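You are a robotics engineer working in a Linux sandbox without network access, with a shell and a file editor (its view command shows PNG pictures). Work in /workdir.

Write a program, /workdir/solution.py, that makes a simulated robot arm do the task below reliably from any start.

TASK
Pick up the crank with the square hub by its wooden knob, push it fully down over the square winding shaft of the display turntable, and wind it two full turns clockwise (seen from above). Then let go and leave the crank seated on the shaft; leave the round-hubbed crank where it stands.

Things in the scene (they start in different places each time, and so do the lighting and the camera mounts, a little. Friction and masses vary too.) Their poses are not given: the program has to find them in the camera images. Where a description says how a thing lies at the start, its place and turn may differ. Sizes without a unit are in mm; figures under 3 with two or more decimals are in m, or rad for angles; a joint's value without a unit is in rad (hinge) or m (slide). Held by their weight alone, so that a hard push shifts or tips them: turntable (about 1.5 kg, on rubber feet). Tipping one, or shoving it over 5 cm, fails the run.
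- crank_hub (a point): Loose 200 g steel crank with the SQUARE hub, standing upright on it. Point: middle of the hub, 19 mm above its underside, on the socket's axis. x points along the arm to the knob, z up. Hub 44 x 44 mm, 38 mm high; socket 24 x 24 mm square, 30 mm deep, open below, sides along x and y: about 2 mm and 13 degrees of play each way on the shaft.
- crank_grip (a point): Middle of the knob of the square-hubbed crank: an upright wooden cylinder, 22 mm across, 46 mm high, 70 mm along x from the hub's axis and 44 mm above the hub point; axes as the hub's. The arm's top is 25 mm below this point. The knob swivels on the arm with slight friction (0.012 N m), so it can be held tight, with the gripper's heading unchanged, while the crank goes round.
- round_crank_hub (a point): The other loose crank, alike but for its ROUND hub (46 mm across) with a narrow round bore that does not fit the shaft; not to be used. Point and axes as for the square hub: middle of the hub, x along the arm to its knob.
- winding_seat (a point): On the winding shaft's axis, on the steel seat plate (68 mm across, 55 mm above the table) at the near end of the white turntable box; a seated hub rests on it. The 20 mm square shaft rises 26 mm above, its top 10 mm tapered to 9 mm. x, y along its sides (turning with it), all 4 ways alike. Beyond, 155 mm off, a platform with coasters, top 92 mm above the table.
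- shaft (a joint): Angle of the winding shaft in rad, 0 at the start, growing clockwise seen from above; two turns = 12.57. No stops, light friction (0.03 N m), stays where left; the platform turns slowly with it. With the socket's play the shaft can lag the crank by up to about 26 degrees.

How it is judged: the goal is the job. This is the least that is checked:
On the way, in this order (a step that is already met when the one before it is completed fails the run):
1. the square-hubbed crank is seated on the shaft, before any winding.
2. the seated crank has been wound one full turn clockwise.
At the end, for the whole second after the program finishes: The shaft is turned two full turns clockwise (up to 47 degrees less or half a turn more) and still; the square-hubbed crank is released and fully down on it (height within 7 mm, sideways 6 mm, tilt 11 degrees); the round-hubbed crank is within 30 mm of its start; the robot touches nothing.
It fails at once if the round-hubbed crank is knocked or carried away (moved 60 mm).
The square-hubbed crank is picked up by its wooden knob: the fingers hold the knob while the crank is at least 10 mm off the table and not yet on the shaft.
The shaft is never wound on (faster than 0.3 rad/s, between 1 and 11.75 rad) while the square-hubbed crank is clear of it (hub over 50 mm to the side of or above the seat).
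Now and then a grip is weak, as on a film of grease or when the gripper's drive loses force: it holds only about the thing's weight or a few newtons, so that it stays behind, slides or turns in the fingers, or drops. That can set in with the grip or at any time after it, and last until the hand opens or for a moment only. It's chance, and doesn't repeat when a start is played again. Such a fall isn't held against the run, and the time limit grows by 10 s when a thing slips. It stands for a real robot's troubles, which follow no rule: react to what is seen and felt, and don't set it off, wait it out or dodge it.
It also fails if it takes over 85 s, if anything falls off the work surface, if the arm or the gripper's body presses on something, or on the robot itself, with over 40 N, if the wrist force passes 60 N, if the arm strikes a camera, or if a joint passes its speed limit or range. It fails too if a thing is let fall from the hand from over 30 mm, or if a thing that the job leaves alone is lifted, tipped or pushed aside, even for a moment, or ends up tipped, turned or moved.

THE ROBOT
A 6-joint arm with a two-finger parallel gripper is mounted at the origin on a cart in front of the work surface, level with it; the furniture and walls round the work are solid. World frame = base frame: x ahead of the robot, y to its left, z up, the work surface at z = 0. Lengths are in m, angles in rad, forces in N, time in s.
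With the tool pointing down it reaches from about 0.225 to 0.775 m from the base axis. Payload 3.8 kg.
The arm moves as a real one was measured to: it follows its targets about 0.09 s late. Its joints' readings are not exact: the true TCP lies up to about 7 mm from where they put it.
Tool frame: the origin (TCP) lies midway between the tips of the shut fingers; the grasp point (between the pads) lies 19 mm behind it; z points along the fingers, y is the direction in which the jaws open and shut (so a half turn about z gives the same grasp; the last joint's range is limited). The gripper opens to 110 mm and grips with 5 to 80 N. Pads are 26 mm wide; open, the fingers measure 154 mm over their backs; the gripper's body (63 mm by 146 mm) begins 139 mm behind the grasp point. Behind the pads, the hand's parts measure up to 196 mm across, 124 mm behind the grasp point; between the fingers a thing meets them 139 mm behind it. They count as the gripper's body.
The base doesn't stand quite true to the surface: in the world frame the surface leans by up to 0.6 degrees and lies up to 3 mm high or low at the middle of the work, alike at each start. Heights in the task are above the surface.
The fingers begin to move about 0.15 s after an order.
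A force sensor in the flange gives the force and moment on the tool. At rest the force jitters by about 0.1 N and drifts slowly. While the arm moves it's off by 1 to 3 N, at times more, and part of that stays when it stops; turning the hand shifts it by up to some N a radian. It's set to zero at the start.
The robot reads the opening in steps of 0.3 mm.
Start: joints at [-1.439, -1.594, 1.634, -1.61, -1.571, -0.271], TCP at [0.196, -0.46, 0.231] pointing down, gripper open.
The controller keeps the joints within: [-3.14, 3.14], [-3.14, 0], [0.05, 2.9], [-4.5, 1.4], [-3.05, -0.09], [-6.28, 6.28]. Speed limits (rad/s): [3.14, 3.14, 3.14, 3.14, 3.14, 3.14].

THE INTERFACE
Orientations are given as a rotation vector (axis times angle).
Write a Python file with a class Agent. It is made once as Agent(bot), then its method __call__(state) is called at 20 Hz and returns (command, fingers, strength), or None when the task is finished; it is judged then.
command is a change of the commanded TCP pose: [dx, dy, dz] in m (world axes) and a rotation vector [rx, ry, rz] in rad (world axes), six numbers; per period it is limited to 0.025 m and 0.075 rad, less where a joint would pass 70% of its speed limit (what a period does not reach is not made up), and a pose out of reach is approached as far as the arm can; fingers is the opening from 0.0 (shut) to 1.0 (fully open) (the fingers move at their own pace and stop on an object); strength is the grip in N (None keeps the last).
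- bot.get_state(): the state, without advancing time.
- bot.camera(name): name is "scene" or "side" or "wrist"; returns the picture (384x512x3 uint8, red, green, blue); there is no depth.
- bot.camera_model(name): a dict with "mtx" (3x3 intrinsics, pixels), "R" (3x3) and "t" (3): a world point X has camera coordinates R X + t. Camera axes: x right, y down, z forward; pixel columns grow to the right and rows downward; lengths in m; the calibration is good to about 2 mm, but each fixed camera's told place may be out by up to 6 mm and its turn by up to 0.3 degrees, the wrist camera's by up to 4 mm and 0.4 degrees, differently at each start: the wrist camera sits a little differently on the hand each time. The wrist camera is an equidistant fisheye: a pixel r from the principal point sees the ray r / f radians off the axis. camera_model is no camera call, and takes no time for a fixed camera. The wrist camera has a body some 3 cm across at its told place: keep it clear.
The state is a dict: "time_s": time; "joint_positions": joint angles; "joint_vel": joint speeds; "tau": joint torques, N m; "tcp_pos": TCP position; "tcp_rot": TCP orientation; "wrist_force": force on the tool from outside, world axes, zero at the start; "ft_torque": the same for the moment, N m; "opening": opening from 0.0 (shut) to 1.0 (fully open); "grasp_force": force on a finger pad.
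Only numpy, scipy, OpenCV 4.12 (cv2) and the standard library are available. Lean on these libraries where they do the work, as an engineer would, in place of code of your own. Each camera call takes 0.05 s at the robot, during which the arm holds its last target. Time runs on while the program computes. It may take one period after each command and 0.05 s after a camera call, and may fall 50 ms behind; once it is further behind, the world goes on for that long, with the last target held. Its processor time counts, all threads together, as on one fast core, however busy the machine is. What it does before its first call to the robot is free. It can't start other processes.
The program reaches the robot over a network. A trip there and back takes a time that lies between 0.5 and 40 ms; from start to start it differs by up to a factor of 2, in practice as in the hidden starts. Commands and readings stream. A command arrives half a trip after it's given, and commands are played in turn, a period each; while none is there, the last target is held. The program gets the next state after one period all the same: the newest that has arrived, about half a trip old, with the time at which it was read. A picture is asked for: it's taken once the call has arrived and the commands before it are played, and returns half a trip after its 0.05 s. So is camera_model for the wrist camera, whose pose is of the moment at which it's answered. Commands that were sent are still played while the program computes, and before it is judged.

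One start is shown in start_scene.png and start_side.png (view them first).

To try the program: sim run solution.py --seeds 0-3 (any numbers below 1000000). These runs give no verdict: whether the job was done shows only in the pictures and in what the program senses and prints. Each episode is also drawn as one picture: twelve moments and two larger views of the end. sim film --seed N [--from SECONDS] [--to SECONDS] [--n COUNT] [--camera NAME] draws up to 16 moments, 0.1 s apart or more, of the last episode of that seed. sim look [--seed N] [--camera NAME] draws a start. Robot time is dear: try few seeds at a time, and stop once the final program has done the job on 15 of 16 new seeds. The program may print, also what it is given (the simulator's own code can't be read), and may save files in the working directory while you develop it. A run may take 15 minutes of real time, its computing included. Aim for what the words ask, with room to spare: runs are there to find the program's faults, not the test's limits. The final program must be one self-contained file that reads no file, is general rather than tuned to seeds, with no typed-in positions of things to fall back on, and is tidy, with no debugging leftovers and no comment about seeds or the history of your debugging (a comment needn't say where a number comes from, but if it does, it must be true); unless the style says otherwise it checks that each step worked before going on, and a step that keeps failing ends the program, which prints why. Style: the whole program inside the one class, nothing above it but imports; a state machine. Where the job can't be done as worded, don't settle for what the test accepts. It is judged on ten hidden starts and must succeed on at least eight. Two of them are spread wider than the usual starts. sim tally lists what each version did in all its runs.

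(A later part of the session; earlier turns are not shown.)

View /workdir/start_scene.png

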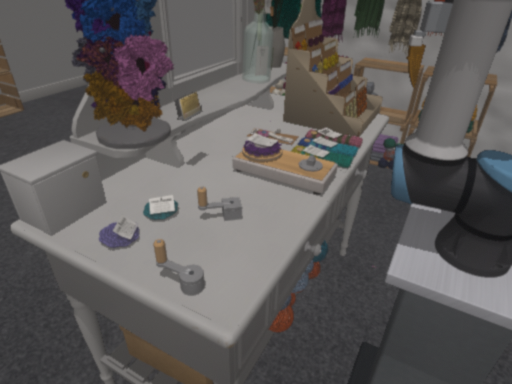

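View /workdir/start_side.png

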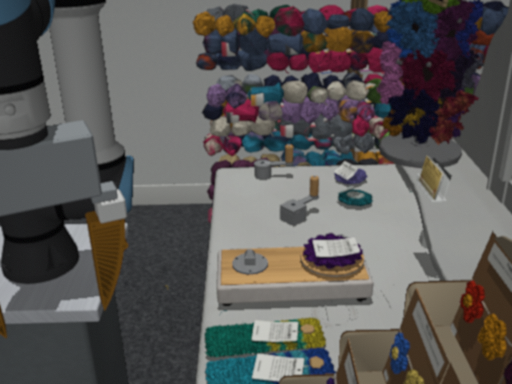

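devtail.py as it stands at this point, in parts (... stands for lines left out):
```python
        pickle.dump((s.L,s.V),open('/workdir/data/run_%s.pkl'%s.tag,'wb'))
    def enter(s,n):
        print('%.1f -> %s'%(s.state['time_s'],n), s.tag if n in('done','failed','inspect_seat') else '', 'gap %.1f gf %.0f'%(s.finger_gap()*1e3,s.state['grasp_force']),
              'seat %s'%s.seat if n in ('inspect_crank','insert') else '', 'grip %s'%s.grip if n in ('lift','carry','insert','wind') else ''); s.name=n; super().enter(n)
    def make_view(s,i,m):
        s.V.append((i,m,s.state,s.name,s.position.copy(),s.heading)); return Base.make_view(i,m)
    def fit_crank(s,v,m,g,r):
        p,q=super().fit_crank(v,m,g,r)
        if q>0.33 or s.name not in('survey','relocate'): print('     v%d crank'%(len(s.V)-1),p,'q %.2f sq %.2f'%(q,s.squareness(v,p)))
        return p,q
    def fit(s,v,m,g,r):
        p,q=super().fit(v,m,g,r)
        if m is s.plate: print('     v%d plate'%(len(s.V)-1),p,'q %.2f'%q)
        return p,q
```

```bash
cd /workdir; cat > t3.py <<'E'
from solution import *
import pickle,glob,time
np.set_printoptions(precision=1,suppress=True,linewidth=200)
a=Agent(None)
def fit(self, views, model, guess, reach):
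    pose, reach = np.asarray(guess, float), np.asarray(reach, float)
    for blur, span in ((1.8, reach), (0.7, 0.5 * reach)):
        best = differential_evolution(lambda offsets: -self.score(views, model, pose + offsets.T * span, blur),
            [(-1, 1)] * len(pose), x0=np.zeros(len(pose)), popsize=15, maxiter=150, tol=0.0001,
            mutation=(0.4, 0.8), recombination=0.9, rng=0, polish=False, vectorized=True, updating="deferred")
        pose = pose + best.x * span
    return pose, -best.fun
Agent.fit=fit
for f in sorted(glob.glob('data/run_*'))[2:]:
    L,V=pickle.load(open(f,'rb')); print(f)
    for i,m,st,n,p,h in V[5:9]:
        v=a.make_view(i,m); a.position=p;a.heading=h
        best=[]
        for rel in (np.pi/2,-np.pi/2):
            g=np.r_[p-[0,0,.047]-.07*a.direction(h+rel),h+rel]
            best.append((a.score([v],a.square_crank,g,3.)[0],rel))
        if n=='grasp':
            qs=[]
            for rel in (np.pi/2,-np.pi/2):
                a.grip=np.array([0,0,-.047,rel]); qs.append(a.see_held(v,[.007,.007,.002,.2,.01,.01]) is not None and a.score([v],a.square_crank,a.crank)[0])
            rel=(np.pi/2,-np.pi/2)[int(np.argmax(qs))]
        a.grip=np.array([0,0,-.047,rel]); c=a.see_held(v)
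        R=a.rotations(c[None])[0]
        print('  ',n,a.grip[:3]*1e3,np.degrees([a.grip[3],*c[4:]]),'q %.3f'%a.score([v],a.square_crank,c)[0],a.project(v,c[:3]+R.apply([[0,0,.038],[.07,0,.087]])).ravel())
E
python3 t3.py
```

```text
data/run_062929_303.pkl
   grasp [  0.1   0.8 -47.7] [-89.8  -0.3   0.3] q 0.558 [352.7 220.7 267.  247. ]
   lift [  0.8   1.2 -49.3] [-89.5  -0.3   0.5] q 0.564 [352.5 220.4 267.2 247. ]
   align [ -3.8  -0.2 -46.6] [-91.4  -2.4  -0.3] q 0.574 [352.7 220.3 267.2 247.1]
   insert [ -1.9   1.3 -49.7] [-90.8  -2.3   0.6] q 0.560 [352.4 220.6 267.1 247. ]
data/run_062929_421.pkl
   grasp [  0.9   1.6 -49.2] [-90.2  -0.1   0.9] q 0.553 [352.6 221.4 266.9 246.4]
   lift [  2.9   1.1 -50.2] [-89.3   1.2   0.6] q 0.564 [352.3 221.3 267.1 246.2]
   align [ -1.   -0.6 -46.4] [-90.7  -0.   -0.4] q 0.559 [352.5 221.2 267.1 246.4]
   insert [  2.2   0.6 -48.7] [-89.4   1.3   0.3] q 0.534 [352.4 221.3 267.  246.3]
data/run_062929_79.pkl
   grasp [ -1.9   0.9 -47.2] [-91.3  -1.   -0. ] q 0.514 [353.3 221.2 268.2 246.2]
   lift [  5.    3.5 -52.8] [-88.5   1.5   1.3] q 0.505 [353.3 221.1 268.8 246.2]
   align [ -2.2   1.2 -48.8] [-91.5  -1.7  -0. ] q 0.590 [353.2 221.  268.6 246.3]
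   insert [ -0.8   2.2 -51.9] [-91.4  -1.8   0.5] q 0.546 [352.6 221.4 268.6 246.2]
data/run_062930_695.pkl
   grasp [ -2.3   1.4 -48.5] [-90.6  -1.7   0.5] q 0.567 [353.2 219.7 267.8 245.9]
   lift [ -2.2   0.8 -48.7] [-90.5  -1.5  -0.1] q 0.575 [352.9 219.4 268.  245.9]
   align [ -2.3   0.9 -49.3] [-90.6  -1.6   0.1] q 0.581 [352.9 219.6 268.  245.9]
   insert [ -1.5   2.1 -52.8] [-90.2  -2.5   0.8] q 0.568 [352.4 219.1 268.  246. ]
data/run_063109_56.pkl
   grasp [ -0.    1.1 -49.3] [-90.   -0.8   1.3] q 0.525 [351.7 220.6 265.1 246.2]
   lift [ -6.7   0.2 -47.7] [-92.9  -4.4   0.2] q 0.502 [351.8 220.3 265.7 246.1]
   align [ -0.6  -1.  -46.2] [-90.4   0.3  -0.2] q 0.548 [351.7 220.9 265.7 246.1]
   insert [ -1.1   0.4 -48.6] [-90.4  -1.    0.6] q 0.529 [351.8 220.4 265.8 246.2]
data/run_063109_690.pkl
   grasp [ -1.7  -0.2 -48.1] [90.8  1.6  1. ] q 0.613 [176.9 221.2 268.9 246.4]
   lift [ 10.4  -5.6 -60. ] [-79.5   3.8  -5.3] q 0.459 [344.  209.6 268.5 246.5]
Traceback (most recent call last):
  File "/workdir/t3.py", line 28, in <module>
    R=a.rotations(c[None])[0]
                  ~^^^^^^
TypeError: 'NoneType' object is not subscriptable
```

```bash
cd /workdir; cat > droptail.py <<'E'

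Dev=Agent
class Agent(Dev):
    t0=None; fired=0
    def command(s,p,h):
        c,f,g=super().command(p,h)
        if s.name=='carry' and s.t0 is None and s.state['tcp_pos'][2]>0.145: s.t0=s.state['time_s']+0.3
        if s.name!='carry': s.t0=None
        if s.t0 is not None and s.state['time_s']>s.t0:
            dt=s.state['time_s']-s.t0
            if dt<1.2: return c,(21.7+dt*0.8)/110,5
        return c,f,g
    def carry(s):
        r=yield from super().carry()
        return 'relocate'
    def relocate(s):
        yield from s.withdraw(.16)
        yield from s.move(s.STATIONS[0],np.pi); yield from s.look()
        return 'failed'
E
cat solution.py devtail.py droptail.py > drop.py; sim run drop.py --seeds 2-5 > log2.txt; grep -E "^seed|peaks|s: |Done|Giving|done|failed" log2.txt
```

```text
seed 2: ran (19.6 s, 0.42 s of it while the program computed)
  peaks (forces smoothed over 0.04 s; joint_speed as a share of its limit): {'wrist_N': 4.1, 'joint_speed': 0.54}
    18.2 -> failed 063501_37 gap 47.9 gf 0  
    Giving up: .
seed 3: ran (21.37 s, 0.49 s of it while the program computed)
  peaks (forces smoothed over 0.04 s; joint_speed as a share of its limit): {'wrist_N': 4.16, 'joint_speed': 0.52}
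    20.0 -> failed 063501_404 gap 47.9 gf 0  
    Giving up: .
seed 4: ran (19.45 s, 0.83 s of it while the program computed)
  peaks (forces smoothed over 0.04 s; joint_speed as a share of its limit): {'wrist_N': 4.85, 'joint_speed': 0.42}
    18.1 -> failed 063501_353 gap 47.9 gf 0  
    Giving up: .
seed 5: ran (18.85 s, 1.12 s of it while the program computed)
  peaks (forces smoothed over 0.04 s; joint_speed as a share of its limit): {'wrist_N': 3.93, 'joint_speed': 0.39}
    17.5 -> failed 063501_539 gap 47.9 gf 0  
    Giving up: .
seed 2 drawn, picture: /workdir/pics/film_20_2.png
seed 3 drawn, picture: /workdir/pics/film_20_3.png
seed 4 drawn, picture: /workdir/pics/film_20_4.png
seed 5 drawn, picture: /workdir/pics/film_20_5.png
```

```bash
cd /workdir; python3 show.py v 501_37:-1 501_404:-1 501_353:-1 501_539:-1; python3 show.py l 501_37 12.9 14.8 1; sim film --seed 2 --from 13.2 --to 14.7 --n 16 --camera scene
```

View /workdir/m.png

```text
12.90 carry    [431.2 409.4 153.9] z 153.7 F [-1.1  2.  -2.5] M [14.7  4.8  0.6] gap 18.3 gf 60.0
12.95 carry    [431.2 408.4 153.9] z 153.7 F [-0.9  1.8 -2.5] M [17.2  5.8 -0.2] gap 18.3 gf 60.0
13.00 carry    [431.2 406.7 153.8] z 153.6 F [-0.9  2.  -2.7] M [19.6  5.7  0.3] gap 18.3 gf 60.0
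13.05 carry    [431.2 404.2 153.8] z 153.6 F [-0.9  3.1 -2.9] M [31.3 13.1 -0.7] gap 20.9 gf 5.0
13.10 carry    [431.2 400.9 153.8] z 153.6 F [-0.8  2.8 -2.8] M [33.3 12.9  0.5] gap 21.7 gf 5.0
13.15 carry    [431.1 396.8 153.7] z 153.5 F [-0.6  2.5 -2.2] M [22.2  4.4 -0.4] gap 21.4 gf 5.0
13.20 carry    [431.  391.7 153.6] z 153.5 F [-0.7  2.4 -2.5] M [15.  -2.9  0.6] gap 21.4 gf 4.0
13.25 carry    [431.  385.7 153.6] z 153.5 F [-1.1  3.9 -2.2] M [34.9 10.6 -0.5] gap 21.7 gf 4.8
13.30 carry    [430.9 378.6 153.5] z 153.4 F [-1.2  3.5 -2.1] M [21.8  2.7  0.3] gap 21.7 gf 3.6
13.35 carry    [430.8 370.6 153.4] z 153.3 F [-0.8  3.  -3.5] M [29.1  7.3 -0.5] gap 22.0 gf 3.9
13.40 carry    [430.7 361.6 153.2] z 153.2 F [-0.8  2.7 -2.6] M [28.4  5.9 -0.7] gap 22.0 gf 3.9
13.45 carry    [430.6 351.6 153.1] z 153.2 F [-1.6  2.9 -2.3] M [26.9  5.8 -1. ] gap 22.0 gf 3.7
13.50 carry    [430.5 340.7 153. ] z 153.0 F [-0.7  2.7 -2.5] M [26.7  5.8  0. ] gap 22.0 gf 3.8
13.55 carry    [430.3 328.9 152.8] z 152.9 F [-1.3  3.3 -2.8] M [26.7  6.8 -0.8] gap 22.0 gf 3.8
13.60 carry    [430.2 316.3 152.6] z 152.8 F [-1.6  2.  -2.7] M [24.1  6.6 -1.3] gap 22.2 gf 3.6
13.65 carry    [430.  302.9 152.4] z 152.7 F [-0.6  2.4 -1.8] M [22.8  6.4 -1.1] gap 22.2 gf 3.7
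13.70 carry    [429.9 288.8 152.3] z 152.5 F [-1.5  1.7 -2.7] M [23.7  7.2 -0.1] gap 22.2 gf 3.8
13.75 carry    [429.7 274.1 152.1] z 152.4 F [-0.8  2.2 -3.2] M [21.2  5.6 -0.6] gap 22.2 gf 3.6
13.80 carry    [429.5 258.9 151.9] z 152.2 F [-1.5  2.  -2.3] M [20.8  7.5 -0.1] gap 22.2 gf 3.7
13.85 carry    [429.3 243.2 151.6] z 152.0 F [-1.   1.8 -3. ] M [19.8  7.2 -0. ] gap 22.2 gf 3.7
13.90 carry    [429.1 227.2 151.4] z 151.9 F [-1.2  3.5 -1.2] M [30.2 17.1  0.5] gap 22.2 gf 3.4
13.95 carry    [429.  210.9 151.2] z 151.7 F [-1.3  2.8 -1.5] M [ 9.2 -1.7 -0.8] gap 22.5 gf 2.7
14.00 carry    [428.8 194.5 151. ] z 151.5 F [-2.3  1.6 -1.9] M [14.6  8.4 -0.3] gap 22.5 gf 3.0
14.05 carry    [428.6 178.  150.8] z 151.3 F [-1.   2.6 -2.1] M [13.9  7.2 -0.6] gap 22.5 gf 3.8
14.10 carry    [428.4 161.6 150.6] z 151.0 F [-0.2  1.9 -2.6] M [12.   8.2 -0.7] gap 22.5 gf 3.8
14.15 carry    [428.2 145.4 150.3] z 150.8 F [-0.3  2.  -2. ] M [ 7.9  5.9 -0.3] gap 22.5 gf 3.5
14.20 carry    [428.  129.3 150.1] z 150.6 F [-1.9  1.8 -2.1] M [ 7.   8.6 -0.9] gap 22.5 gf 3.7
14.25 carry    [427.8 113.7 149.9] z 150.4 F [-1.7  2.1 -2.4] M [ 3.2  7.5 -0.4] gap 22.8 gf 3.5
14.30 carry    [427.7  98.5 149.7] z 150.2 F [-0.6  3.1 -2.6] M [ 2.5 10.9 -1.9] gap 22.8 gf 3.6
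14.35 carry    [427.5  83.8 149.5] z 149.9 F [-1.8  1.1 -2.9] M [-0.6  7.2 -1.2] gap 22.8 gf 3.5
14.40 carry    [427.3  69.7 149.3] z 149.5 F [ 1.6 -0.5  0.4] M [ -66.2 -124.5   -1.4] gap 18.3 gf 59.9
14.45 carry    [427.2  56.3 149.1] z 149.5 F [-1.5  1.8 -2.1] M [ -3.9 -10.1   0.4] gap 18.5 gf 59.9
14.50 carry    [427.   43.7 149. ] z 149.3 F [-1.8  1.2 -2.7] M [-3.8  5.9 -1.9] gap 18.5 gf 59.9
14.55 carry    [426.9  31.9 148.8] z 149.1 F [-2.7  1.9 -3.3] M [-7.3  8.4 -2.3] gap 18.5 gf 59.9
14.60 carry    [426.8  21.  148.7] z 148.9 F [-2.2  2.  -1.8] M [-8.   8.4 -1.8] gap 18.5 gf 59.9
14.65 carry    [426.6  11.  148.5] z 148.8 F [-2.1  2.2 -1.6] M [-9.   8.3 -2.2] gap 18.5 gf 59.9
14.70 carry    [426.5   2.  148.4] z 148.6 F [-1.4  1.5 -1.7] M [-9.5 10.1 -0.6] gap 18.5 gf 59.9
14.75 carry    [426.5  -6.1 148.3] z 148.5 F [-1.5  1.4 -1.7] M [-11.9   9.3  -2.3] gap 18.5 gf 59.9
14.80 carry    [426.4 -13.1 148.2] z 148.3 F [-2.6  1.2 -2.4] M [-10.8   8.1  -1. ] gap 18.5 gf 59.9
picture: /workdir/pics/part_0_2.png
```

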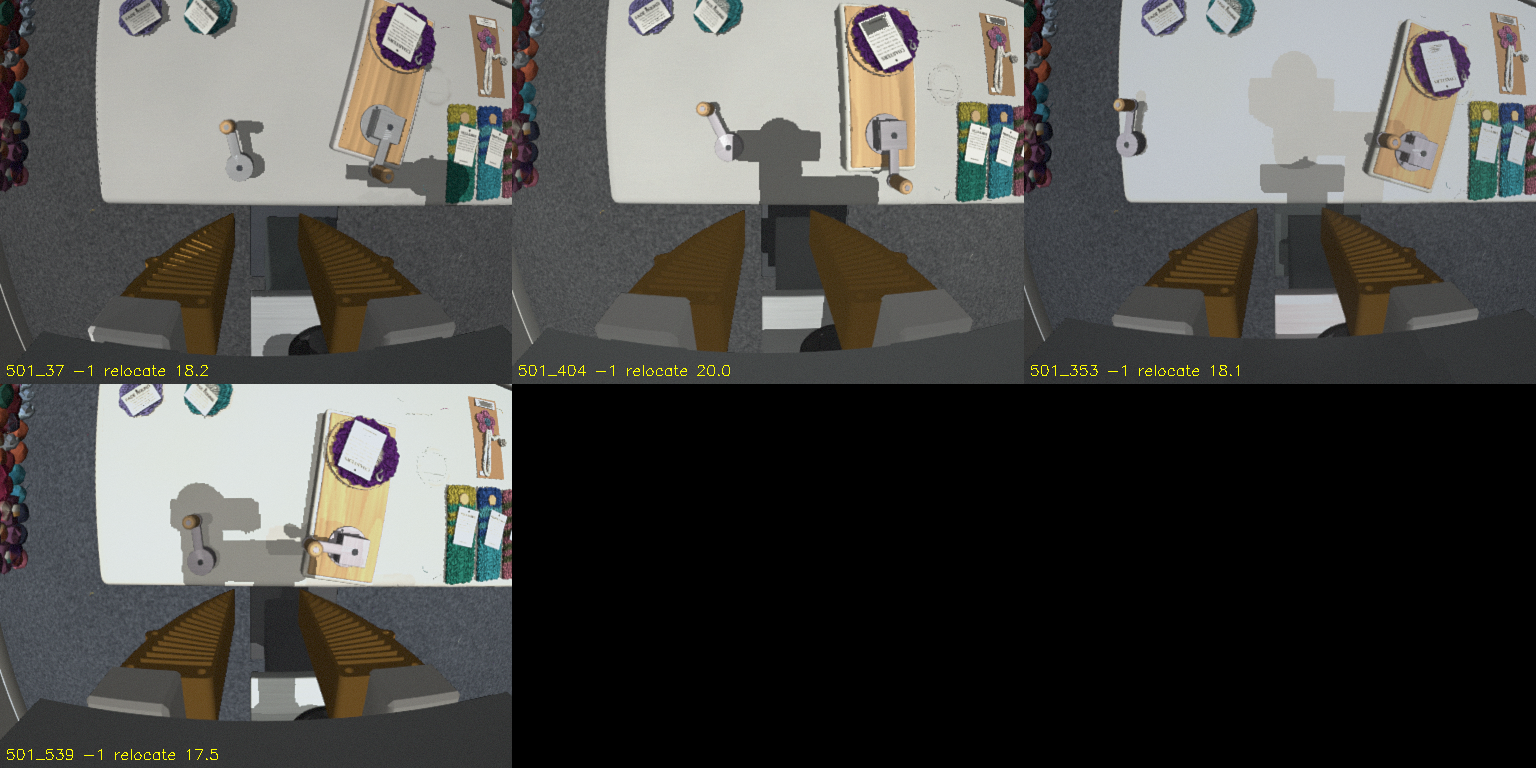

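```bash
cd /workdir; sed -i 's|if dt<1.2: return c,(21.7+dt\*0.8)/110,5|if dt<0.7: return c,(22.5+dt*12)/110,5|; s|>0.145: s.t0=s.state\[.time_s.\]+0.3|>0.135: s.t0=s.state["time_s"]+0.3|' droptail.py; cat solution.py devtail.py droptail.py > drop.py; sim run drop.py --seeds 3-6 > log2.txt; grep -E "^seed|peaks|s: |Done|Giving|done|failed" log2.txt; T=$(grep -oE "failed [0-9_]+" log2.txt | cut -d' ' -f2 | sed 's/$/:-1/'); python3 show.py v $T
```

View /workdir/m.png

```text
seed 3: ran (20.63 s, 0.71 s of it while the program computed)
  peaks (forces smoothed over 0.04 s; joint_speed as a share of its limit): {'wrist_N': 3.48, 'joint_speed': 0.39}
    15.5 s: the crank fell from the hand
    19.3 -> failed 063711_209 gap 47.9 gf 0  
    Giving up: the crank fell from the hand.
seed 4: ran (17.98 s, 0.72 s of it while the program computed)
  peaks (forces smoothed over 0.04 s; joint_speed as a share of its limit): {'wrist_N': 10.08, 'joint_speed': 0.42}
    14.4 s: the crank fell from the hand
    16.6 -> failed 063711_455 gap 47.9 gf 0  
    Giving up: the crank fell from the hand.
seed 5: ran (17.11 s, 0.58 s of it while the program computed)
  peaks (forces smoothed over 0.04 s; joint_speed as a share of its limit): {'wrist_N': 7.77, 'joint_speed': 0.39}
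    13.6 s: the crank fell from the hand
    15.8 -> failed 063711_293 gap 47.9 gf 0  
    Giving up: the crank fell from the hand.
seed 6: ran (17.31 s, 0.74 s of it while the program computed)
  peaks (forces smoothed over 0.04 s; joint_speed as a share of its limit): {'wrist_N': 4.33, 'joint_speed': 0.39}
    13.8 s: the crank fell from the hand
    16.0 -> failed 063711_207 gap 47.9 gf 0  
    Giving up: the crank fell from the hand.
seed 3 drawn, picture: /workdir/pics/film_24_3.png
seed 4 drawn, picture: /workdir/pics/film_24_4.png
seed 5 drawn, picture: /workdir/pics/film_24_5.png
seed 6 drawn, picture: /workdir/pics/film_24_6.png
```

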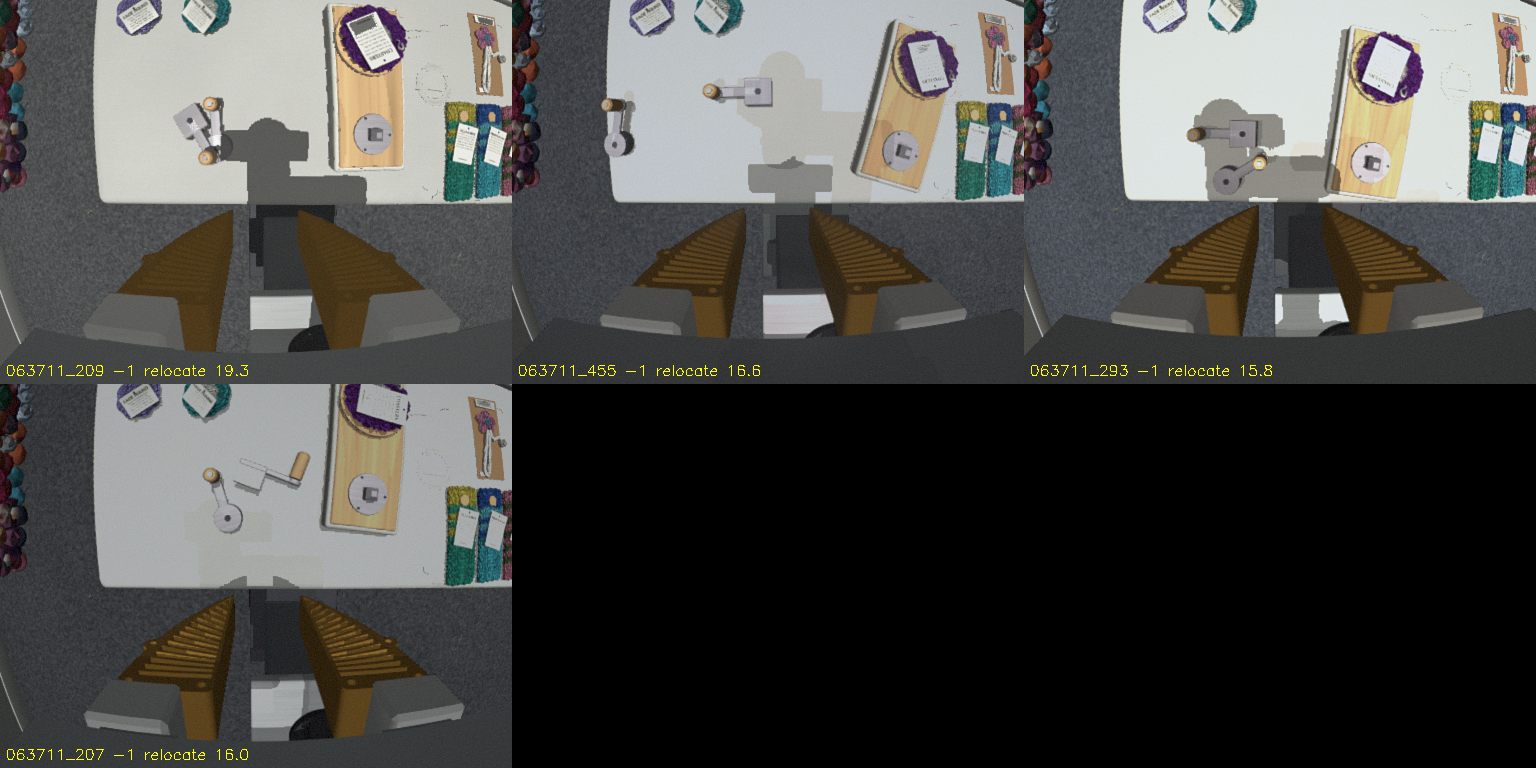

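```bash
cd /workdir; python3 - <<'E'
s=open('solution.py').read()
a=s.index('    PERIOD = 0.05'); b=s.index('    def shaft_heading(')
s=s[:a]+'''    PERIOD = 0.05
    FULL_OPENING = 0.110

    # Sizes. Heights on the crank are above the hub's underside.
    ARM = 0.070
    HUB_TOP = 0.038
    KNOB_TOP = 0.086
    KNOB_WIDTH = 0.022
    SEAT_HEIGHT = 0.055
    SHAFT_HEIGHT = 0.026

    # Camera stations (TCP positions) that between them overlook the work surface.
    STATIONS = ((0.42, 0.14, 0.33), (0.50, 0.26, 0.33), (0.36, 0.26, 0.33), (0.44, -0.06, 0.33))
    GRIP_HEIGHT = 0.047          # of the fingertips on the crank
    LOOK_HEIGHT = 0.115          # of the fingertips over the crank's underside, for close pictures
    CARRY_HEIGHT = 0.046         # of the hub over the seat: clears the shaft and the other crank's knob
    CLEAR_OPENING = 0.044
    GRIP_FORCE = 60.0
    CARRY_ACCEL = 0.5            # gentle enough that the crank does not swivel about the held knob
    PRESS_FORCE = 5.0
    WIND_SPEED = 1.2
    WIND_ANGLE = 4 * np.pi + np.radians(26)      # two turns, plus the socket's play
    MAX_VISITS = 5

    # Kinds of model edge: any step in brightness, brighter along the normal, more wood-coloured along it.
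    STEP, BRIGHTER, WOODIER = 0, 1, 2

    def __init__(self, bot):
        self.bot = bot
        self.build_models()
        self.state = None            # latest readings
        self.position = None         # commanded TCP position
        self.heading = None          # commanded heading
        self.opening = self.FULL_OPENING
        self.stations = cycle(self.STATIONS)
        self.candidates = []         # cranks still to be inspected
        self.crank = None            # pose of the square-hubbed crank
        self.home = None             # its pose where it was last picked up
        self.seat = None             # pose of the seat, with the shaft's heading
        self.grip = None             # pose of the held crank in the hand's level frame
        self.seated = False
        self.wound = 0.0             # clockwise angle that the seated crank has gone through
        self.visits = Counter()
        self.trouble = ""
        self.steps = self.survey()

    def __call__(self, state):
        self.state = state
        if self.position is None:
            self.position = np.array(state["tcp_pos"], float)
            x_axis = Rotation.from_rotvec(state["tcp_rot"]).apply([1, 0, 0])
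            self.heading = np.arctan2(x_axis[1], x_axis[0]) % (2 * np.pi)
        while self.steps is not None:
            try:
                return next(self.steps)
            except StopIteration as finished:
                self.enter(finished.value)
        return None

    def enter(self, name):
        self.visits[name] += 1
        self.steps = None
        if name == "done":
            print(f"Done: the crank is seated and has been wound {self.wound / (2 * np.pi):.2f} turns.")
        elif name == "failed" or self.visits[name] > self.MAX_VISITS:
            print(f"Giving up: {self.trouble}.")
        else:
            self.steps = getattr(self, name)()

    def setback(self, trouble, next_state):
        self.trouble = trouble
        print(f"{self.state['time_s']:.1f} s: {trouble}")
        return next_state

    # ------------------------------------------------------------------ states

    def survey(self):
        """Find the seat and the cranks from high above."""
        self.opening = self.FULL_OPENING
        yield from self.move(next(self.stations), np.pi)
        view = yield from self.look()
        seat = self.find_seat(view)
        if self.seat is None:
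            self.seat = seat
        if self.seat is None:
            return self.setback("the winding seat is not in sight", "survey")
        floors = [0.0] if self.crank is None else [0.0, self.SEAT_HEIGHT + self.SHAFT_HEIGHT / 2]
        rated = [(self.squareness([view], crank), crank) for crank in self.find_cranks(view, floors)]
        self.candidates = [crank for rating, crank in sorted(rated, key=lambda pair: -pair[0]) if rating > -0.1]
        if not self.candidates:
            return self.setback("no upright square-hubbed crank is in sight", "survey")
        return "inspect_crank" if self.over_shaft(self.candidates[0]) else "inspect_seat"

    def inspect_seat(self):
        """Measure the seat's place and the shaft's heading from two close views."""
        views = []
        for offset in ((-0.09, -0.03, 0.10), (-0.06, 0.07, 0.10)):
            yield from self.move(self.seat[:3] + offset, np.pi)
            views.append((yield from self.look()))
        centre, quality = self.fit(views, self.plate, self.seat[:3], [0.012, 0.012, 0.012])
        if quality < 0.35:
            self.seat = None
            return self.setback("the seat plate does not show from close by", "survey")
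        self.seat = np.r_[centre, self.shaft_heading(views, centre)]
        return "inspect_crank"

    def inspect_crank(self):
        """Measure the likeliest crank from two close views, and make sure that its hub is square."""
        crank, views = yield from self.measure_crank(self.candidates.pop(0))
        if crank is None or not (self.over_shaft(crank) or self.squareness(views, crank) > 0.05):
            return self.setback("what shows from close by is not an upright square-hubbed crank",
                                "inspect_crank" if self.candidates else "survey")
        self.note_crank(crank)
        return "grasp"

    def grasp(self):
        """Take the knob with the jaws in line with the crank's arm, so that the pads carry its overhang."""
        knob = self.crank[:3] + self.ARM * self.direction(self.crank[3])
        self.opening = self.CLEAR_OPENING
        yield from self.move(knob + [0, 0, self.KNOB_TOP + 0.012], self.heading)
        yield from self.wait(0.15)
        rest = self.force()
        if not (yield from self.move(knob + [0, 0, self.GRIP_HEIGHT], self.heading, accel=0.15,
                                     stop=lambda: self.force()[2] - rest[2] > 7)):
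            return self.setback("the fingers met something on the way to the knob", "let_go")
        yield from self.set_fingers(0.0)
        if not self.holding():
            return self.setback("the fingers did not close on the knob", "let_go")
        self.grip = np.r_[self.hand().inv().apply(self.crank[:3] - self.position), self.crank[3] - self.heading]
        if not self.see_held((yield from self.look(0)), [0.008, 0.008, 0.001, 0.25]):
            return self.setback("the crank does not show in the hand", "let_go")
        if self.over_shaft(self.crank):
            return "insert"
        self.home = self.crank
        return "lift"

    def lift(self):
        """Raise the crank a little and see that it has come along in a firm grip."""
        yield from self.move(self.position + [0, 0, 0.020], self.heading, accel=0.4)
        if not (self.see_held((yield from self.look())) and self.grip_is_firm()):
            return self.setback("the crank did not come up firmly with the hand", "set_down")
        return "carry"

    def carry(self):
        """Bring the hub over the shaft, its sides along the shaft's."""
        goal, heading = self.hand_over_seat(self.CARRY_HEIGHT)
        for point, facing in (([*self.position[:2], max(goal[2], self.position[2])], self.heading), (goal, heading)):
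            if not (yield from self.move(point, facing, accel=self.CARRY_ACCEL, stop=self.empty)):
                return self.setback("the crank fell from the hand", "let_go")
        return "align"

    def align(self):
        """Line the socket up with the shaft, seeing hub and seat plate in the same picture."""
        view = yield from self.look()
        if not self.see_held(view):
            return self.setback("the crank has slipped in the hand", "let_go" if self.empty() else "take_back")
        centre, quality = self.fit([view], self.plate, self.seat[:3], [0.014, 0.014, 0.0005])
        if quality > 0.18:
            self.seat[:2] = centre[:2]
        goal, heading = self.hand_over_seat(self.SHAFT_HEIGHT + 0.005)
        far = np.linalg.norm((goal - self.position)[:2]) > 0.015 or abs(heading - self.heading) > 0.2
        if far:
            goal, heading = self.hand_over_seat(self.CARRY_HEIGHT)
        yield from self.move(goal, heading, accel=0.3)
        return self.setback("the hub was well off the shaft", "align") if far else "insert"

    def insert(self):
        """Push the hub down over the shaft until it meets the seat, giving way sideways."""
        yield from self.wait(0.15)
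        rest = self.force()
        pressed = 0
        for _ in range(round(6 / self.PERIOD)):
            if self.empty():
                return self.setback("the knob was lost while seating the crank", "let_go")
            force = self.force() - rest
            gap = self.position[2] + self.grip[2] - self.seat[2]
            pressed = pressed + 1 if force[2] > self.PRESS_FORCE else 0
            if pressed >= (3 if gap < 0.006 else 15) or gap < -0.005:
                break
            down = np.clip(2 * gap, 0.006, 0.02) * np.clip(1 - force[2] / (self.PRESS_FORCE + 2), -1, 1)
            aside = 0.002 * self.beyond(force[:2], 1.5)
            yield self.command(self.position + self.PERIOD * np.r_[aside, -down], self.heading)
        yield from self.move(self.position + [0, 0, 0.0015], self.heading)
        if not self.see_held((yield from self.look())):
            return self.setback("the crank has shifted in the hand on the shaft", "let_go")
        if not self.is_seated(self.crank):
            return self.setback("the crank did not go down on the shaft", "back_off")
        self.seated = True
        return "wind" if self.grip_is_firm() else self.setback("the grip has slipped on the knob", "release")

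    def back_off(self):
        """Lift the hub off the shaft, to try again at another heading."""
        yield from self.move(self.position + [0, 0, self.seat[2] + self.CARRY_HEIGHT - self.crank[2]],
                             self.heading, accel=0.3)
        self.seat[3] = self.crank[3] + np.radians(30) * np.sign(np.pi - self.heading + 1e-9)
        return "align"

    def wind(self):
        """Lead the knob round the shaft with a steady heading, moving the circle to where it runs freely."""
        centre = self.position - self.ARM * self.direction(self.crank[3])
        rest = self.force()
        speed = 0.0
        while self.wound < self.WIND_ANGLE:
            force = self.force() - rest
            if not self.holding():
                return self.setback("the knob was lost while winding", "let_go")
            if np.linalg.norm(force) > 25:
                return self.setback("the crank binds", "let_go")
            speed = min(self.WIND_SPEED, speed + 2 * self.PERIOD, 2 * np.sqrt(self.WIND_ANGLE - self.wound) + 0.02)
            outward = self.direction(self.crank[3] + 0.12 * speed)       # the arm trails its target
            centre += self.PERIOD * 0.002 * self.beyond((force @ outward) * outward, 2.5)
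            centre += self.PERIOD * 0.001 * self.beyond(force * [0, 0, 1], 4.0)
            self.wound += speed * self.PERIOD
            self.crank[3] -= speed * self.PERIOD
            yield self.command(centre + self.ARM * self.direction(self.crank[3]), self.heading)
        yield from self.wait(0.2)
        return "release"

    def release(self):
        """Let go, draw back, and see that the crank is down on the shaft and has gone all the way round."""
        yield from self.withdraw(self.seat[2] + self.LOOK_HEIGHT)
        crank, _ = yield from self.measure_crank(self.crank)
        if crank is None:
            return self.setback("the crank is not where it was left", "survey")
        self.note_crank(crank)
        if not self.seated:
            return self.setback("the crank is not down on the shaft", "grasp")
        if self.wound < self.WIND_ANGLE - np.radians(13):
            return self.setback("the crank is short of two turns", "grasp")
        return "done"

    def take_back(self):
        """Carry a badly held crank back to where it stood, higher than before since it may hang low."""
        high = self.position[2] + 0.03
        knob = self.home[:3] + self.ARM * self.direction(self.home[3])
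        for point, facing in (([*self.position[:2], high], self.heading),
                              ([*knob[:2], high], self.heading + self.wrap(self.home[3] - self.crank[3]))):
            if not (yield from self.move(point, facing, accel=self.CARRY_ACCEL, stop=self.empty)):
                return self.setback("the crank fell from the hand", "let_go")
        yield from self.move(knob + [0, 0, self.KNOB_TOP + 0.01], self.heading, accel=0.4, stop=self.empty)
        return "set_down"

    def set_down(self):
        """Lower a badly held crank until it stands again."""
        yield from self.wait(0.2)
        rest = self.force()
        lowest = self.home[2] + self.GRIP_HEIGHT
        while not self.empty() and self.position[2] > lowest:
            down = 0.025 * (1 - (self.force()[2] - rest[2]) / 12)
            if down < 0.01:
                break
            yield self.command(self.position - [0, 0, down * self.PERIOD], self.heading)
        return "let_go"

    def let_go(self):
        """Open the hand and rise clear of everything, to look for the crank afresh."""
        yield from self.withdraw(self.seat[2] + self.SHAFT_HEIGHT + self.LOOK_HEIGHT)
        self.stations = cycle(self.STATIONS)
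        self.visits["survey"] = 0
        return "survey"

    # ------------------------------------------------------------------ motion and touch

    def command(self, position, heading):
        """The command that takes the hand's target to the given place and heading."""
        change = np.r_[position - self.position, 0, 0, heading - self.heading]
        self.position, self.heading = np.array(position, float), heading
        return change, self.opening / self.FULL_OPENING, self.GRIP_FORCE

    def move(self, position, heading, accel=1.0, stop=None):
        """Move smoothly along a straight line. Returns False if `stop` cut the move short."""
        origin, facing = self.position, self.heading
        shift, turn = np.asarray(position) - origin, heading - facing
        length = np.linalg.norm(shift)
        duration = max(np.sqrt(5.8 * (length + self.ARM * abs(turn)) / accel), length / 0.23, abs(turn) / 0.7)
        for u in np.linspace(0, 1, int(duration / self.PERIOD) + 2)[1:]:
            if stop is not None and stop():
                return False
            share = u ** 3 * (10 - 15 * u + 6 * u * u)
            yield self.command(origin + share * shift, facing + share * turn)
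        return True

    def wait(self, seconds):
        for _ in range(round(seconds / self.PERIOD)):
            yield self.command(self.position, self.heading)

    def set_fingers(self, opening):
        """Order an opening and wait until the fingers have stopped."""
        self.opening = opening
        yield from self.wait(0.3)
        for _ in range(15):
            gap = self.finger_gap()
            yield from self.wait(0.1)
            if abs(self.finger_gap() - gap) < 0.0005:
                return

    def withdraw(self, height):
        """Open the hand and raise it to a height."""
        yield from self.set_fingers(self.CLEAR_OPENING)
        yield from self.move([*self.position[:2], max(height, self.position[2])], self.heading)

    def force(self):
        return np.array(self.state["wrist_force"], float)

    def finger_gap(self):
        return self.state["opening"] * self.FULL_OPENING

    def holding(self):
        return abs(self.finger_gap() - self.KNOB_WIDTH) < 0.008

    def empty(self):
        return self.finger_gap() < 0.006

    def grip_is_firm(self):
        """Whether the knob is squeezed hard and still deep in the fingers."""
        return self.state["grasp_force"] > self.GRIP_FORCE / 2 and -self.grip[2] < self.GRIP_HEIGHT + 0.008

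    # ------------------------------------------------------------------ geometry

    @staticmethod
    def wrap(angle, period=2 * np.pi):
        return (angle + period / 2) % period - period / 2

    @staticmethod
    def direction(angle):
        return np.array([np.cos(angle), np.sin(angle), 0.0])

    @staticmethod
    def beyond(vector, band):
        """The part of a vector that exceeds a dead band."""
        return vector * max(0.0, 1 - band / (np.linalg.norm(vector) + 1e-9))

    def hand(self):
        """Rotation of the hand's level frame: x along its heading, z up."""
        return Rotation.from_euler("z", self.heading)

    def hand_over_seat(self, height):
        """TCP position and heading that hold the hub at a height over the seat, square to the shaft."""
        heading = self.heading + self.wrap(self.seat[3] - self.crank[3], np.pi / 2)
        return self.seat[:3] + [0, 0, height] - Rotation.from_euler("z", heading).apply(self.grip[:3]), heading

    def over_shaft(self, crank):
        return np.linalg.norm(crank[:2] - self.seat[:2]) < 0.018

    def is_seated(self, crank):
        return self.over_shaft(crank) and abs(crank[2] - self.seat[2]) < 0.007

    def note_crank(self, crank):
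        """Take in a new measurement of the free crank, correcting the count of turns if it is on the shaft."""
        if self.seated and self.over_shaft(crank):
            self.wound += self.wrap(self.crank[3] - crank[3])
        self.crank, self.seated = crank, self.is_seated(crank)

    # ------------------------------------------------------------------ looking

    def look(self, settle=0.2):
        """Let the arm come to rest and take a wrist picture."""
        yield from self.wait(settle)
        reached = np.array(self.state["tcp_pos"], float)
        if np.linalg.norm(reached - self.position) > 0.003:      # the controller does not make up a shortfall
            self.position = reached
        return self.make_view(self.bot.camera("wrist"), self.bot.camera_model("wrist"))

    def measure_crank(self, guess):
        """Fit an upright crank to two close views, the hand turned as for the grasp.

        Returns its pose (None if it is not there) and the views.
        """
        knob = guess[:3] + self.ARM * self.direction(guess[3])
        inward = np.pi + np.arctan2(knob[1], knob[0])
        heading = inward + self.wrap(guess[3] + np.pi / 2 - inward, np.pi)
        views = []
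        for distance in (0.11, 0.04):
            point = knob + distance * self.direction(heading) + [0, 0, self.LOOK_HEIGHT]
            if point[2] > self.position[2] + 0.01:
                yield from self.move([*self.position[:2], point[2]], self.heading)
            yield from self.move(point, heading)
            views.append((yield from self.look()))
        return self.fit_crank(views, self.any_crank, guess, [0.014, 0.014, 0.014, 0.25]), views

    def see_held(self, view, reach=(0.004, 0.001, 0.022, 0.4)):
        """Measure how the crank sits in the hand. Returns False unless it is there and upright."""
        if not self.holding():
            return False
        hand = self.hand()
        view = {**view, "R": view["R"] @ hand.as_matrix(), "t": view["R"] @ self.position + view["t"]}
        grip = self.fit_crank([view], self.square_crank, self.grip, reach)
        if grip is None:
            return False
        self.grip = grip
        self.crank = np.r_[self.position + hand.apply(grip[:3]), self.heading + grip[3]]
        return True

'''+s[b:]
s=s.replace("import cv2\n","from collections import Counter\nfrom itertools import cycle\n\nimport cv2\n",1)
s=s.replace("(x, y, z, heading[, roll, pitch]), and","(x, y, z, heading), and")
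a=s.index('    def find_cranks('); b=s.index('    def wood_spots(')
s=s[:a]+'''    def find_cranks(self, view, floors):
        """Poses of the upright cranks that stand at about one of the given heights."""
        headings = np.radians(np.arange(0, 360, 2))
        arms = self.ARM * np.c_[np.cos(headings), np.sin(headings), 0 * headings]
        found = []
        for floor in floors:
            for spot in self.wood_spots(view, floor + self.KNOB_TOP, 0.004, 0.010, 0.016, 5):
                poses = np.c_[[*spot[:2], floor] - arms, headings]
                guess = poses[np.argmax(self.score([view], self.any_crank, poses, 1.5))]
                crank = self.fit_crank([view], self.any_crank, guess, [0.009, 0.009, 0.016, 0.12])
                if crank is not None and all(np.linalg.norm(crank[:2] - other[:2]) > 0.04 for other in found):
                    found.append(crank)
        return found

'''+s[b:]
s=s.replace('np.median(view["warmth"][:200])','np.median(view["warmth"][view["grey"] > np.median(view["grey"])])')
a=s.index('        self.any_crank = np.vstack(['); b=s.index('        self.square_hub =')
s=s[:a]+'''        self.hub_dot = ring(0, top + 0.0008, 0.005, self.BRIGHTER, 1.0, 16)
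        self.knob_cap = ring(self.ARM, self.KNOB_TOP + 0.0015, 0.004, self.WOODIER, 1.0, 14)
        knob_rim = ring(self.ARM, self.KNOB_TOP - 0.005, 0.0103, self.WOODIER, 0.4, 14, sign=-1)
        arm = np.vstack([side(1, 0.007, (-0.055, -0.026), top, self.STEP, 0.2, 6),
                         side(3, 0.007, (0.026, 0.055), top, self.STEP, 0.2, 6)])
        self.any_crank = np.vstack([self.hub_dot, self.knob_cap, knob_rim, arm])
'''+s[b:]
s=s.replace("ring(0, 0, 0.034,","ring(0, -0.001, 0.034,")
a=s.index('    @staticmethod\n    def rotations'); b=s.index('    def score(')
s=s[:a]+s[b:]
s=s.replace("turn = self.rotations(poses).as_matrix().transpose(0, 2, 1)","turn = Rotation.from_euler(\"z\", poses[:, 3:]).as_matrix().transpose(0, 2, 1)")
a=s.index('    def fit(self')
s=s[:a]+'''    def fit(self, views, model, guess, reach):
        """The best pose within about guess +- reach, and its score: first on blurred pictures, then sharp ones."""
        pose, reach = np.asarray(guess, float), np.asarray(reach, float)
        for blur, span, rounds in ((1.8, reach, 25), (0.7, 0.3 * reach, 35)):
            best = differential_evolution(
                lambda offsets: -self.score(views, model, pose + offsets.T * span, blur),
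                [(-1, 1)] * 4, x0=np.zeros(4), popsize=14, maxiter=rounds, tol=0.002, mutation=(0.4, 0.8),
                recombination=0.9, rng=0, polish=False, vectorized=True, updating="deferred")
            pose = pose + best.x * span
        return pose, -best.fun

    def fit_crank(self, views, model, guess, reach):
        """Fit a crank, turning it about its knob. Returns None unless both hub and knob show at that pose."""
        about_knob = np.c_[model[:, 0] - self.ARM, model[:, 1:]]
        knob = np.r_[guess[:3] + self.ARM * self.direction(guess[3]), guess[3]]
        knob, quality = self.fit(views, about_knob, knob, reach)
        crank = np.r_[knob[:3] - self.ARM * self.direction(knob[3]), knob[3]]
        shown = min(self.score(views, part, crank)[0] for part in (self.hub_dot, self.knob_cap))
        return crank if quality > 0.4 and shown > 0.35 else None
'''
s=s.replace('''            centre, quality = self.fit([view], self.plate, spot, [0.008, 0.008, 0.012])
            if quality > 0.5:
                return centre''','''            seat, quality = self.fit([view], self.plate, [*spot, 0], [0.008, 0.008, 0.014, 0])
            if quality > 0.45:
                return seat''')
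s=s.replace("self.fit(views, self.plate, self.seat[:3], [0.012, 0.012, 0.012])","self.fit(views, self.plate, self.seat, [0.012, 0.012, 0.012, 0])")
s=s.replace("np.r_[centre, self.shaft_heading(views, centre)]","np.r_[plate[:3], self.shaft_heading(views, plate[:3])]").replace("centre, quality = self.fit(views, self.plate","plate, quality = self.fit(views, self.plate")
s=s.replace("centre, quality = self.fit([view], self.plate, self.seat[:3], [0.014, 0.014, 0.0005])","plate, quality = self.fit([view], self.plate, self.seat, [0.014, 0.014, 0, 0])").replace("self.seat[:2] = centre[:2]","self.seat[:2] = plate[:2]")
s=s.replace('''        seat = self.find_seat(view)
        if self.seat is None:
            self.seat = seat
''','''        if self.seat is None:
            self.seat = self.find_seat(view)
''')
open('solution.py','w').write(s)
d=open('devtail.py').read()
a=d.index('    def fit_crank')
d=d[:a]+'''    def fit_crank(s,v,m,g,r):
        p=super().fit_crank(v,m,g,r)
        if p is not None: print('     v%d crank'%(len(s.V)-1),p,'q %.2f dot %.2f cap %.2f sq %.2f'%(s.q,s.score(v,s.hub_dot,p)[0],s.score(v,s.knob_cap,p)[0],s.squareness(v,p)))
        elif s.name!='survey' or s.q>.36: print('     v%d NO crank q %.2f'%(len(s.V)-1,s.q))
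        return p
    def fit(s,v,m,g,r):
        p,q=super().fit(v,m,g,r); s.q=q
        if m is s.plate: print('     v%d plate'%(len(s.V)-1),p,'q %.2f'%q)
        return p,q
'''
d=d.replace("'grip %s'%s.grip if n in ('lift','carry','insert','wind') else ''","''")
open('devtail.py','w').write(d)
E
cat solution.py devtail.py > dev.py; cat > t4.py <<'E'
from dev import *
import glob
a=Agent(None); a.state={'opening':.17}
for f in sorted(glob.glob('data/run_0627*')+glob.glob('data/run_0629*')+glob.glob('data/run_0631*')):
    L,V=pickle.load(open(f,'rb')); print(f)
    W=[Base.make_view(v[0],v[1]) for v in V]; a.name='survey'
    C=a.find_cranks(W[0],[0,.068]); c=max(C,key=lambda c:a.squareness(W[:1],c)); a.name='x'
    c=a.fit_crank(W[3:5],a.any_crank,c,[.014,.014,.014,.25])
    for k in range(5,9):
        a.position,a.heading=V[k][4:6]
        if k==5:
            a.grip=np.r_[a.hand().inv().apply(c[:3]-a.position),c[3]-a.heading]; a.see_held(W[k],[.008,.008,.001,.25])
        else: a.see_held(W[k])
print('DROPS'); a.name='survey'
for f in sorted(glob.glob('data/run_0635*')+glob.glob('data/run_0637*')):
    L,V=pickle.load(open(f,'rb')); print(f)
    a.find_cranks(Base.make_view(*V[-1][:2]),[0,.068])
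E
python3 t4.py
```

```text
data/run_062709_541.pkl
     v-1 crank [0.5033 0.2052 0.0073 5.9615] q 0.72 dot 0.82 cap 0.72 sq -0.23
     v-1 crank [0.3806 0.2356 0.0051 0.546 ] q 0.65 dot 0.80 cap 0.68 sq 0.37
     v-1 NO crank q 0.46
     v-1 NO crank q 0.38
     v-1 crank [0.3856 0.2331 0.0045 0.5542] q 0.68 dot 0.77 cap 0.70 sq 0.47
     v-1 crank [-0.0001 -0.0692 -0.0465 -4.7055] q 0.56 dot 0.75 cap 0.69 sq 0.42
     v-1 crank [-0.0002 -0.0693 -0.0469 -4.7072] q 0.58 dot 0.77 cap 0.69 sq 0.42
     v-1 crank [-0.0004 -0.0692 -0.0463 -4.7051] q 0.49 dot 0.79 cap 0.70 sq 0.08
     v-1 crank [-0.0005 -0.0693 -0.0459 -4.7061] q 0.49 dot 0.78 cap 0.69 sq 0.17
data/run_062709_606.pkl
     v-1 crank [0.5299 0.1368 0.0082 6.1056] q 0.65 dot 0.74 cap 0.68 sq 0.30
     v-1 crank [0.4932 0.3926 0.0049 5.9735] q 0.70 dot 0.81 cap 0.66 sq -0.48
     v-1 NO crank q 0.38
     v-1 NO crank q 0.39
     v-1 crank [0.5293 0.132  0.0055 6.1085] q 0.63 dot 0.72 cap 0.67 sq 0.47
     v-1 crank [-0.0003 -0.073  -0.047   1.5718] q 0.55 dot 0.72 cap 0.68 sq 0.44
     v-1 crank [-0.0002 -0.073  -0.0475  1.5699] q 0.55 dot 0.71 cap 0.69 sq 0.46
     v-1 crank [-0.0004 -0.073  -0.0473  1.5714] q 0.56 dot 0.78 cap 0.70 sq 0.37
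     v-1 crank [-0.0009 -0.073  -0.047   1.5686] q 0.54 dot 0.74 cap 0.70 sq 0.36
data/run_062929_303.pkl
     v-1 crank [0.4636 0.4192 0.0007 6.1126] q 0.68 dot 0.82 cap 0.64 sq -0.49
     v-1 crank [0.5621 0.2807 0.0001 1.1455] q 0.63 dot 0.82 cap 0.65 sq 0.33
     v-1 NO crank q 0.40
     v-1 NO crank q 0.39
     v-1 crank [0.5625 0.2803 0.0015 1.1479] q 0.70 dot 0.79 cap 0.68 sq 0.37
     v-1 crank [-0.0001  0.0702 -0.0476 -1.5679] q 0.56 dot 0.79 cap 0.70 sq 0.36
     v-1 crank [-0.0001  0.0704 -0.0484 -1.5636] q 0.57 dot 0.78 cap 0.70 sq 0.38
     v-1 crank [ 0.0002  0.0703 -0.0482 -1.5657] q 0.56 dot 0.78 cap 0.69 sq 0.32
     v-1 crank [ 0.0002  0.0703 -0.0482 -1.5683] q 0.56 dot 0.77 cap 0.70 sq 0.33
data/run_062929_421.pkl
     v-1 crank [0.4529 0.2119 0.0075 0.467 ] q 0.63 dot 0.68 cap 0.68 sq -0.36
     v-1 crank [0.5695 0.3551 0.0113 3.6437] q 0.67 dot 0.79 cap 0.66 sq 0.47
     v-1 NO crank q 0.40
     v-1 crank [0.5758 0.3122 0.0665 3.3167] q 0.44 dot 0.38 cap 0.59 sq -0.03
     v-1 crank [0.57   0.3564 0.0059 3.634 ] q 0.66 dot 0.76 cap 0.70 sq 0.45
     v-1 crank [ 0.0003  0.07   -0.0468 -1.5814] q 0.55 dot 0.77 cap 0.66 sq 0.42
     v-1 crank [ 0.0005  0.07   -0.049  -1.5769] q 0.55 dot 0.79 cap 0.68 sq 0.39
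     v-1 crank [ 0.0001  0.07   -0.0478 -1.5789] q 0.56 dot 0.81 cap 0.69 sq 0.22
     v-1 crank [ 0.0002  0.07   -0.0481 -1.5782] q 0.53 dot 0.81 cap 0.70 sq 0.17
data/run_062929_79.pkl
     v-1 crank [ 0.4011  0.2414 -0.0005  0.1094] q 0.69 dot 0.84 cap 0.69 sq -0.44
     v-1 crank [0.5255 0.3058 0.0029 2.0336] q 0.66 dot 0.87 cap 0.61 sq 0.39
     v-1 crank [0.5219 0.286  0.0657 3.9718] q 0.56 dot 0.79 cap 0.62 sq -0.11
     v-1 crank [0.524  0.3086 0.0049 2.0303] q 0.69 dot 0.83 cap 0.64 sq 0.33
     v-1 crank [ 0.0005  0.0708 -0.0473 -1.5863] q 0.51 dot 0.60 cap 0.70 sq 0.38
     v-1 crank [ 0.0009  0.0712 -0.0501 -1.5743] q 0.51 dot 0.62 cap 0.68 sq 0.36
     v-1 crank [ 0.0007  0.0711 -0.0491 -1.5793] q 0.57 dot 0.83 cap 0.69 sq 0.37
     v-1 crank [ 0.0009  0.071  -0.0483 -1.5846] q 0.55 dot 0.78 cap 0.70 sq 0.28
data/run_062930_695.pkl
     v-1 crank [0.4188 0.1739 0.0051 0.3387] q 0.65 dot 0.77 cap 0.70 sq -0.43
     v-1 crank [0.4695 0.349  0.0049 2.1379] q 0.64 dot 0.79 cap 0.65 sq 0.33
     v-1 NO crank q 0.41
     v-1 NO crank q 0.39
     v-1 crank [0.4691 0.3514 0.0065 2.142 ] q 0.66 dot 0.79 cap 0.65 sq 0.43
     v-1 crank [-0.001   0.0706 -0.0467 -1.5729] q 0.56 dot 0.72 cap 0.71 sq 0.32
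     v-1 crank [-0.0004  0.0708 -0.0488 -1.5668] q 0.56 dot 0.72 cap 0.72 sq 0.33
     v-1 crank [-0.0004  0.0707 -0.0497 -1.5647] q 0.57 dot 0.84 cap 0.72 sq 0.26
     v-1 crank [-0.0004  0.0707 -0.0494 -1.5657] q 0.57 dot 0.80 cap 0.73 sq 0.26
data/run_063109_56.pkl
     v-1 crank [0.423  0.1003 0.0004 0.3777] q 0.60 dot 0.66 cap 0.69 sq 0.36
     v-1 crank [0.4107 0.3392 0.0042 0.1824] q 0.69 dot 0.79 cap 0.65 sq -0.52
     v-1 crank [0.4855 0.0599 0.0884 1.5071] q 0.43 dot 0.43 cap 0.59 sq -0.04
     v-1 NO crank q 0.43
     v-1 crank [0.4251 0.1014 0.0053 0.3772] q 0.67 dot 0.77 cap 0.70 sq 0.44
     v-1 crank [-0.0005  0.0692 -0.047  -1.5733] q 0.52 dot 0.73 cap 0.68 sq 0.29
     v-1 crank [-0.0004  0.0695 -0.0477 -1.5723] q 0.54 dot 0.76 cap 0.70 sq 0.29
     v-1 crank [-0.0002  0.0694 -0.0476 -1.5768] q 0.55 dot 0.76 cap 0.70 sq 0.34
     v-1 crank [-0.0004  0.0695 -0.0476 -1.5743] q 0.53 dot 0.77 cap 0.70 sq 0.27
data/run_063109_690.pkl
     v-1 crank [0.475  0.1924 0.0088 0.1963] q 0.65 dot 0.80 cap 0.67 sq -0.02
     v-1 crank [0.4998 0.3276 0.0088 4.5025] q 0.68 dot 0.85 cap 0.66 sq 0.24
     v-1 crank [0.4835 0.2422 0.0714 5.5918] q 0.43 dot 0.36 cap 0.63 sq -0.03
     v-1 NO crank q 0.42
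     v-1 crank [0.5001 0.3286 0.0076 4.4996] q 0.70 dot 0.81 cap 0.69 sq 0.30
     v-1 crank [-0.0004 -0.0688 -0.0466  1.5767] q 0.60 dot 0.82 cap 0.71 sq 0.43
     v-1 crank [ 0.0001 -0.069  -0.0481  1.5746] q 0.62 dot 0.84 cap 0.69 sq 0.50
     v-1 crank [ 0.0002 -0.069  -0.0479  1.5775] q 0.56 dot 0.82 cap 0.71 sq 0.31
     v-1 crank [ 0.0005 -0.069  -0.0493  1.5718] q 0.56 dot 0.81 cap 0.69 sq 0.32
data/run_063112_190.pkl
     v-1 crank [0.4362 0.2114 0.0015 6.0563] q 0.73 dot 0.88 cap 0.69 sq -0.26
     v-1 crank [0.5599 0.2953 0.0028 5.0274] q 0.71 dot 0.84 cap 0.69 sq 0.21
     v-1 crank [0.5691 0.2133 0.0694 3.5048] q 0.45 dot 0.38 cap 0.67 sq -0.03
     v-1 NO crank q 0.40
     v-1 crank [0.5596 0.2961 0.0055 5.0194] q 0.70 dot 0.81 cap 0.66 sq 0.22
     v-1 crank [-0.     -0.0712 -0.0478  1.5656] q 0.57 dot 0.80 cap 0.72 sq 0.30
     v-1 crank [ 0.0005 -0.0714 -0.0493  1.5641] q 0.56 dot 0.80 cap 0.70 sq 0.32
     v-1 crank [ 0.0008 -0.0716 -0.0507  1.5587] q 0.54 dot 0.82 cap 0.70 sq 0.26
     v-1 crank [ 0.0008 -0.0716 -0.0509  1.5583] q 0.55 dot 0.82 cap 0.70 sq 0.26
data/run_063122_922.pkl
     v-1 crank [0.4151 0.1824 0.006  0.3615] q 0.67 dot 0.81 cap 0.68 sq -0.32
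     v-1 crank [ 0.4044  0.4115 -0.0041  5.7823] q 0.66 dot 0.78 cap 0.64 sq 0.46
     v-1 NO crank q 0.38
     v-1 NO crank q 0.42
     v-1 crank [0.4057 0.4107 0.0053 5.7687] q 0.68 dot 0.80 cap 0.66 sq 0.52
     v-1 crank [-0.0005 -0.0681 -0.0469  1.5669] q 0.57 dot 0.72 cap 0.67 sq 0.45
     v-1 crank [ 0.     -0.0685 -0.0483  1.5658] q 0.54 dot 0.72 cap 0.68 sq 0.38
     v-1 crank [-0.0004 -0.0685 -0.0485  1.5614] q 0.58 dot 0.79 cap 0.69 sq 0.38
     v-1 crank [-0.0005 -0.0686 -0.0485  1.5598] q 0.55 dot 0.79 cap 0.69 sq 0.30
DROPS
data/run_063501_353.pkl
     v-1 crank [ 0.4636  0.4203 -0.0016  6.1162] q 0.68 dot 0.83 cap 0.64 sq -0.50
     v-1 NO crank q 0.41
     v-1 NO crank q 0.40
     v-1 crank [ 0.4533 -0.0745  0.0603  1.3113] q 0.65 dot 0.80 cap 0.70 sq 0.08
data/run_063501_37.pkl
     v-1 crank [0.4186 0.1752 0.0034 0.2318] q 0.66 dot 0.85 cap 0.68 sq -0.40
     v-1 crank [ 0.4784 -0.0471 -0.0114  3.4525] q 0.44 dot 0.42 cap 0.68 sq 0.03
     v-1 NO crank q 0.40
     v-1 crank [ 0.493  -0.0537  0.0651  2.8563] q 0.70 dot 0.80 cap 0.68 sq 0.17
data/run_063501_404.pkl
     v-1 crank [0.4526 0.2124 0.0075 0.4615] q 0.62 dot 0.65 cap 0.68 sq -0.33
     v-1 crank [ 0.4569 -0.0342  0.0112  3.7169] q 0.44 dot 0.38 cap 0.67 sq 0.05
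     v-1 NO crank q 0.40
     v-1 crank [ 0.4795 -0.0416  0.0632  3.2229] q 0.67 dot 0.84 cap 0.64 sq 0.29
data/run_063501_539.pkl
     v-1 crank [0.4011 0.2412 0.0013 0.1066] q 0.67 dot 0.80 cap 0.69 sq -0.47
     v-1 NO crank q 0.43
     v-1 crank [0.4291 0.0002 0.0634 1.4298] q 0.67 dot 0.86 cap 0.67 sq 0.30
data/run_063711_207.pkl
     v-1 crank [0.4747 0.1934 0.0082 0.3049] q 0.67 dot 0.84 cap 0.67 sq -0.03
     v-1 NO crank q 0.39
data/run_063711_209.pkl
     v-1 NO crank q 0.50
     v-1 NO crank q 0.40
     v-1 NO crank q 0.41
     v-1 NO crank q 0.47
data/run_063711_293.pkl
     v-1 crank [ 0.3948  0.2387 -0.0002  5.2622] q 0.63 dot 0.82 cap 0.66 sq -0.44
     v-1 crank [0.4747 0.2084 0.0048 1.5365] q 0.66 dot 0.82 cap 0.66 sq 0.11
     v-1 NO crank q 0.40
     v-1 crank [0.4277 0.2158 0.0592 0.7345] q 0.43 dot 0.42 cap 0.62 sq 0.10
data/run_063711_455.pkl
     v-1 crank [0.5438 0.164  0.0036 1.5893] q 0.68 dot 0.81 cap 0.67 sq 0.12
     v-1 crank [ 0.4636  0.4202 -0.0013  6.1156] q 0.67 dot 0.81 cap 0.63 sq -0.50
     v-1 NO crank q 0.38
     v-1 NO crank q 0.41
```

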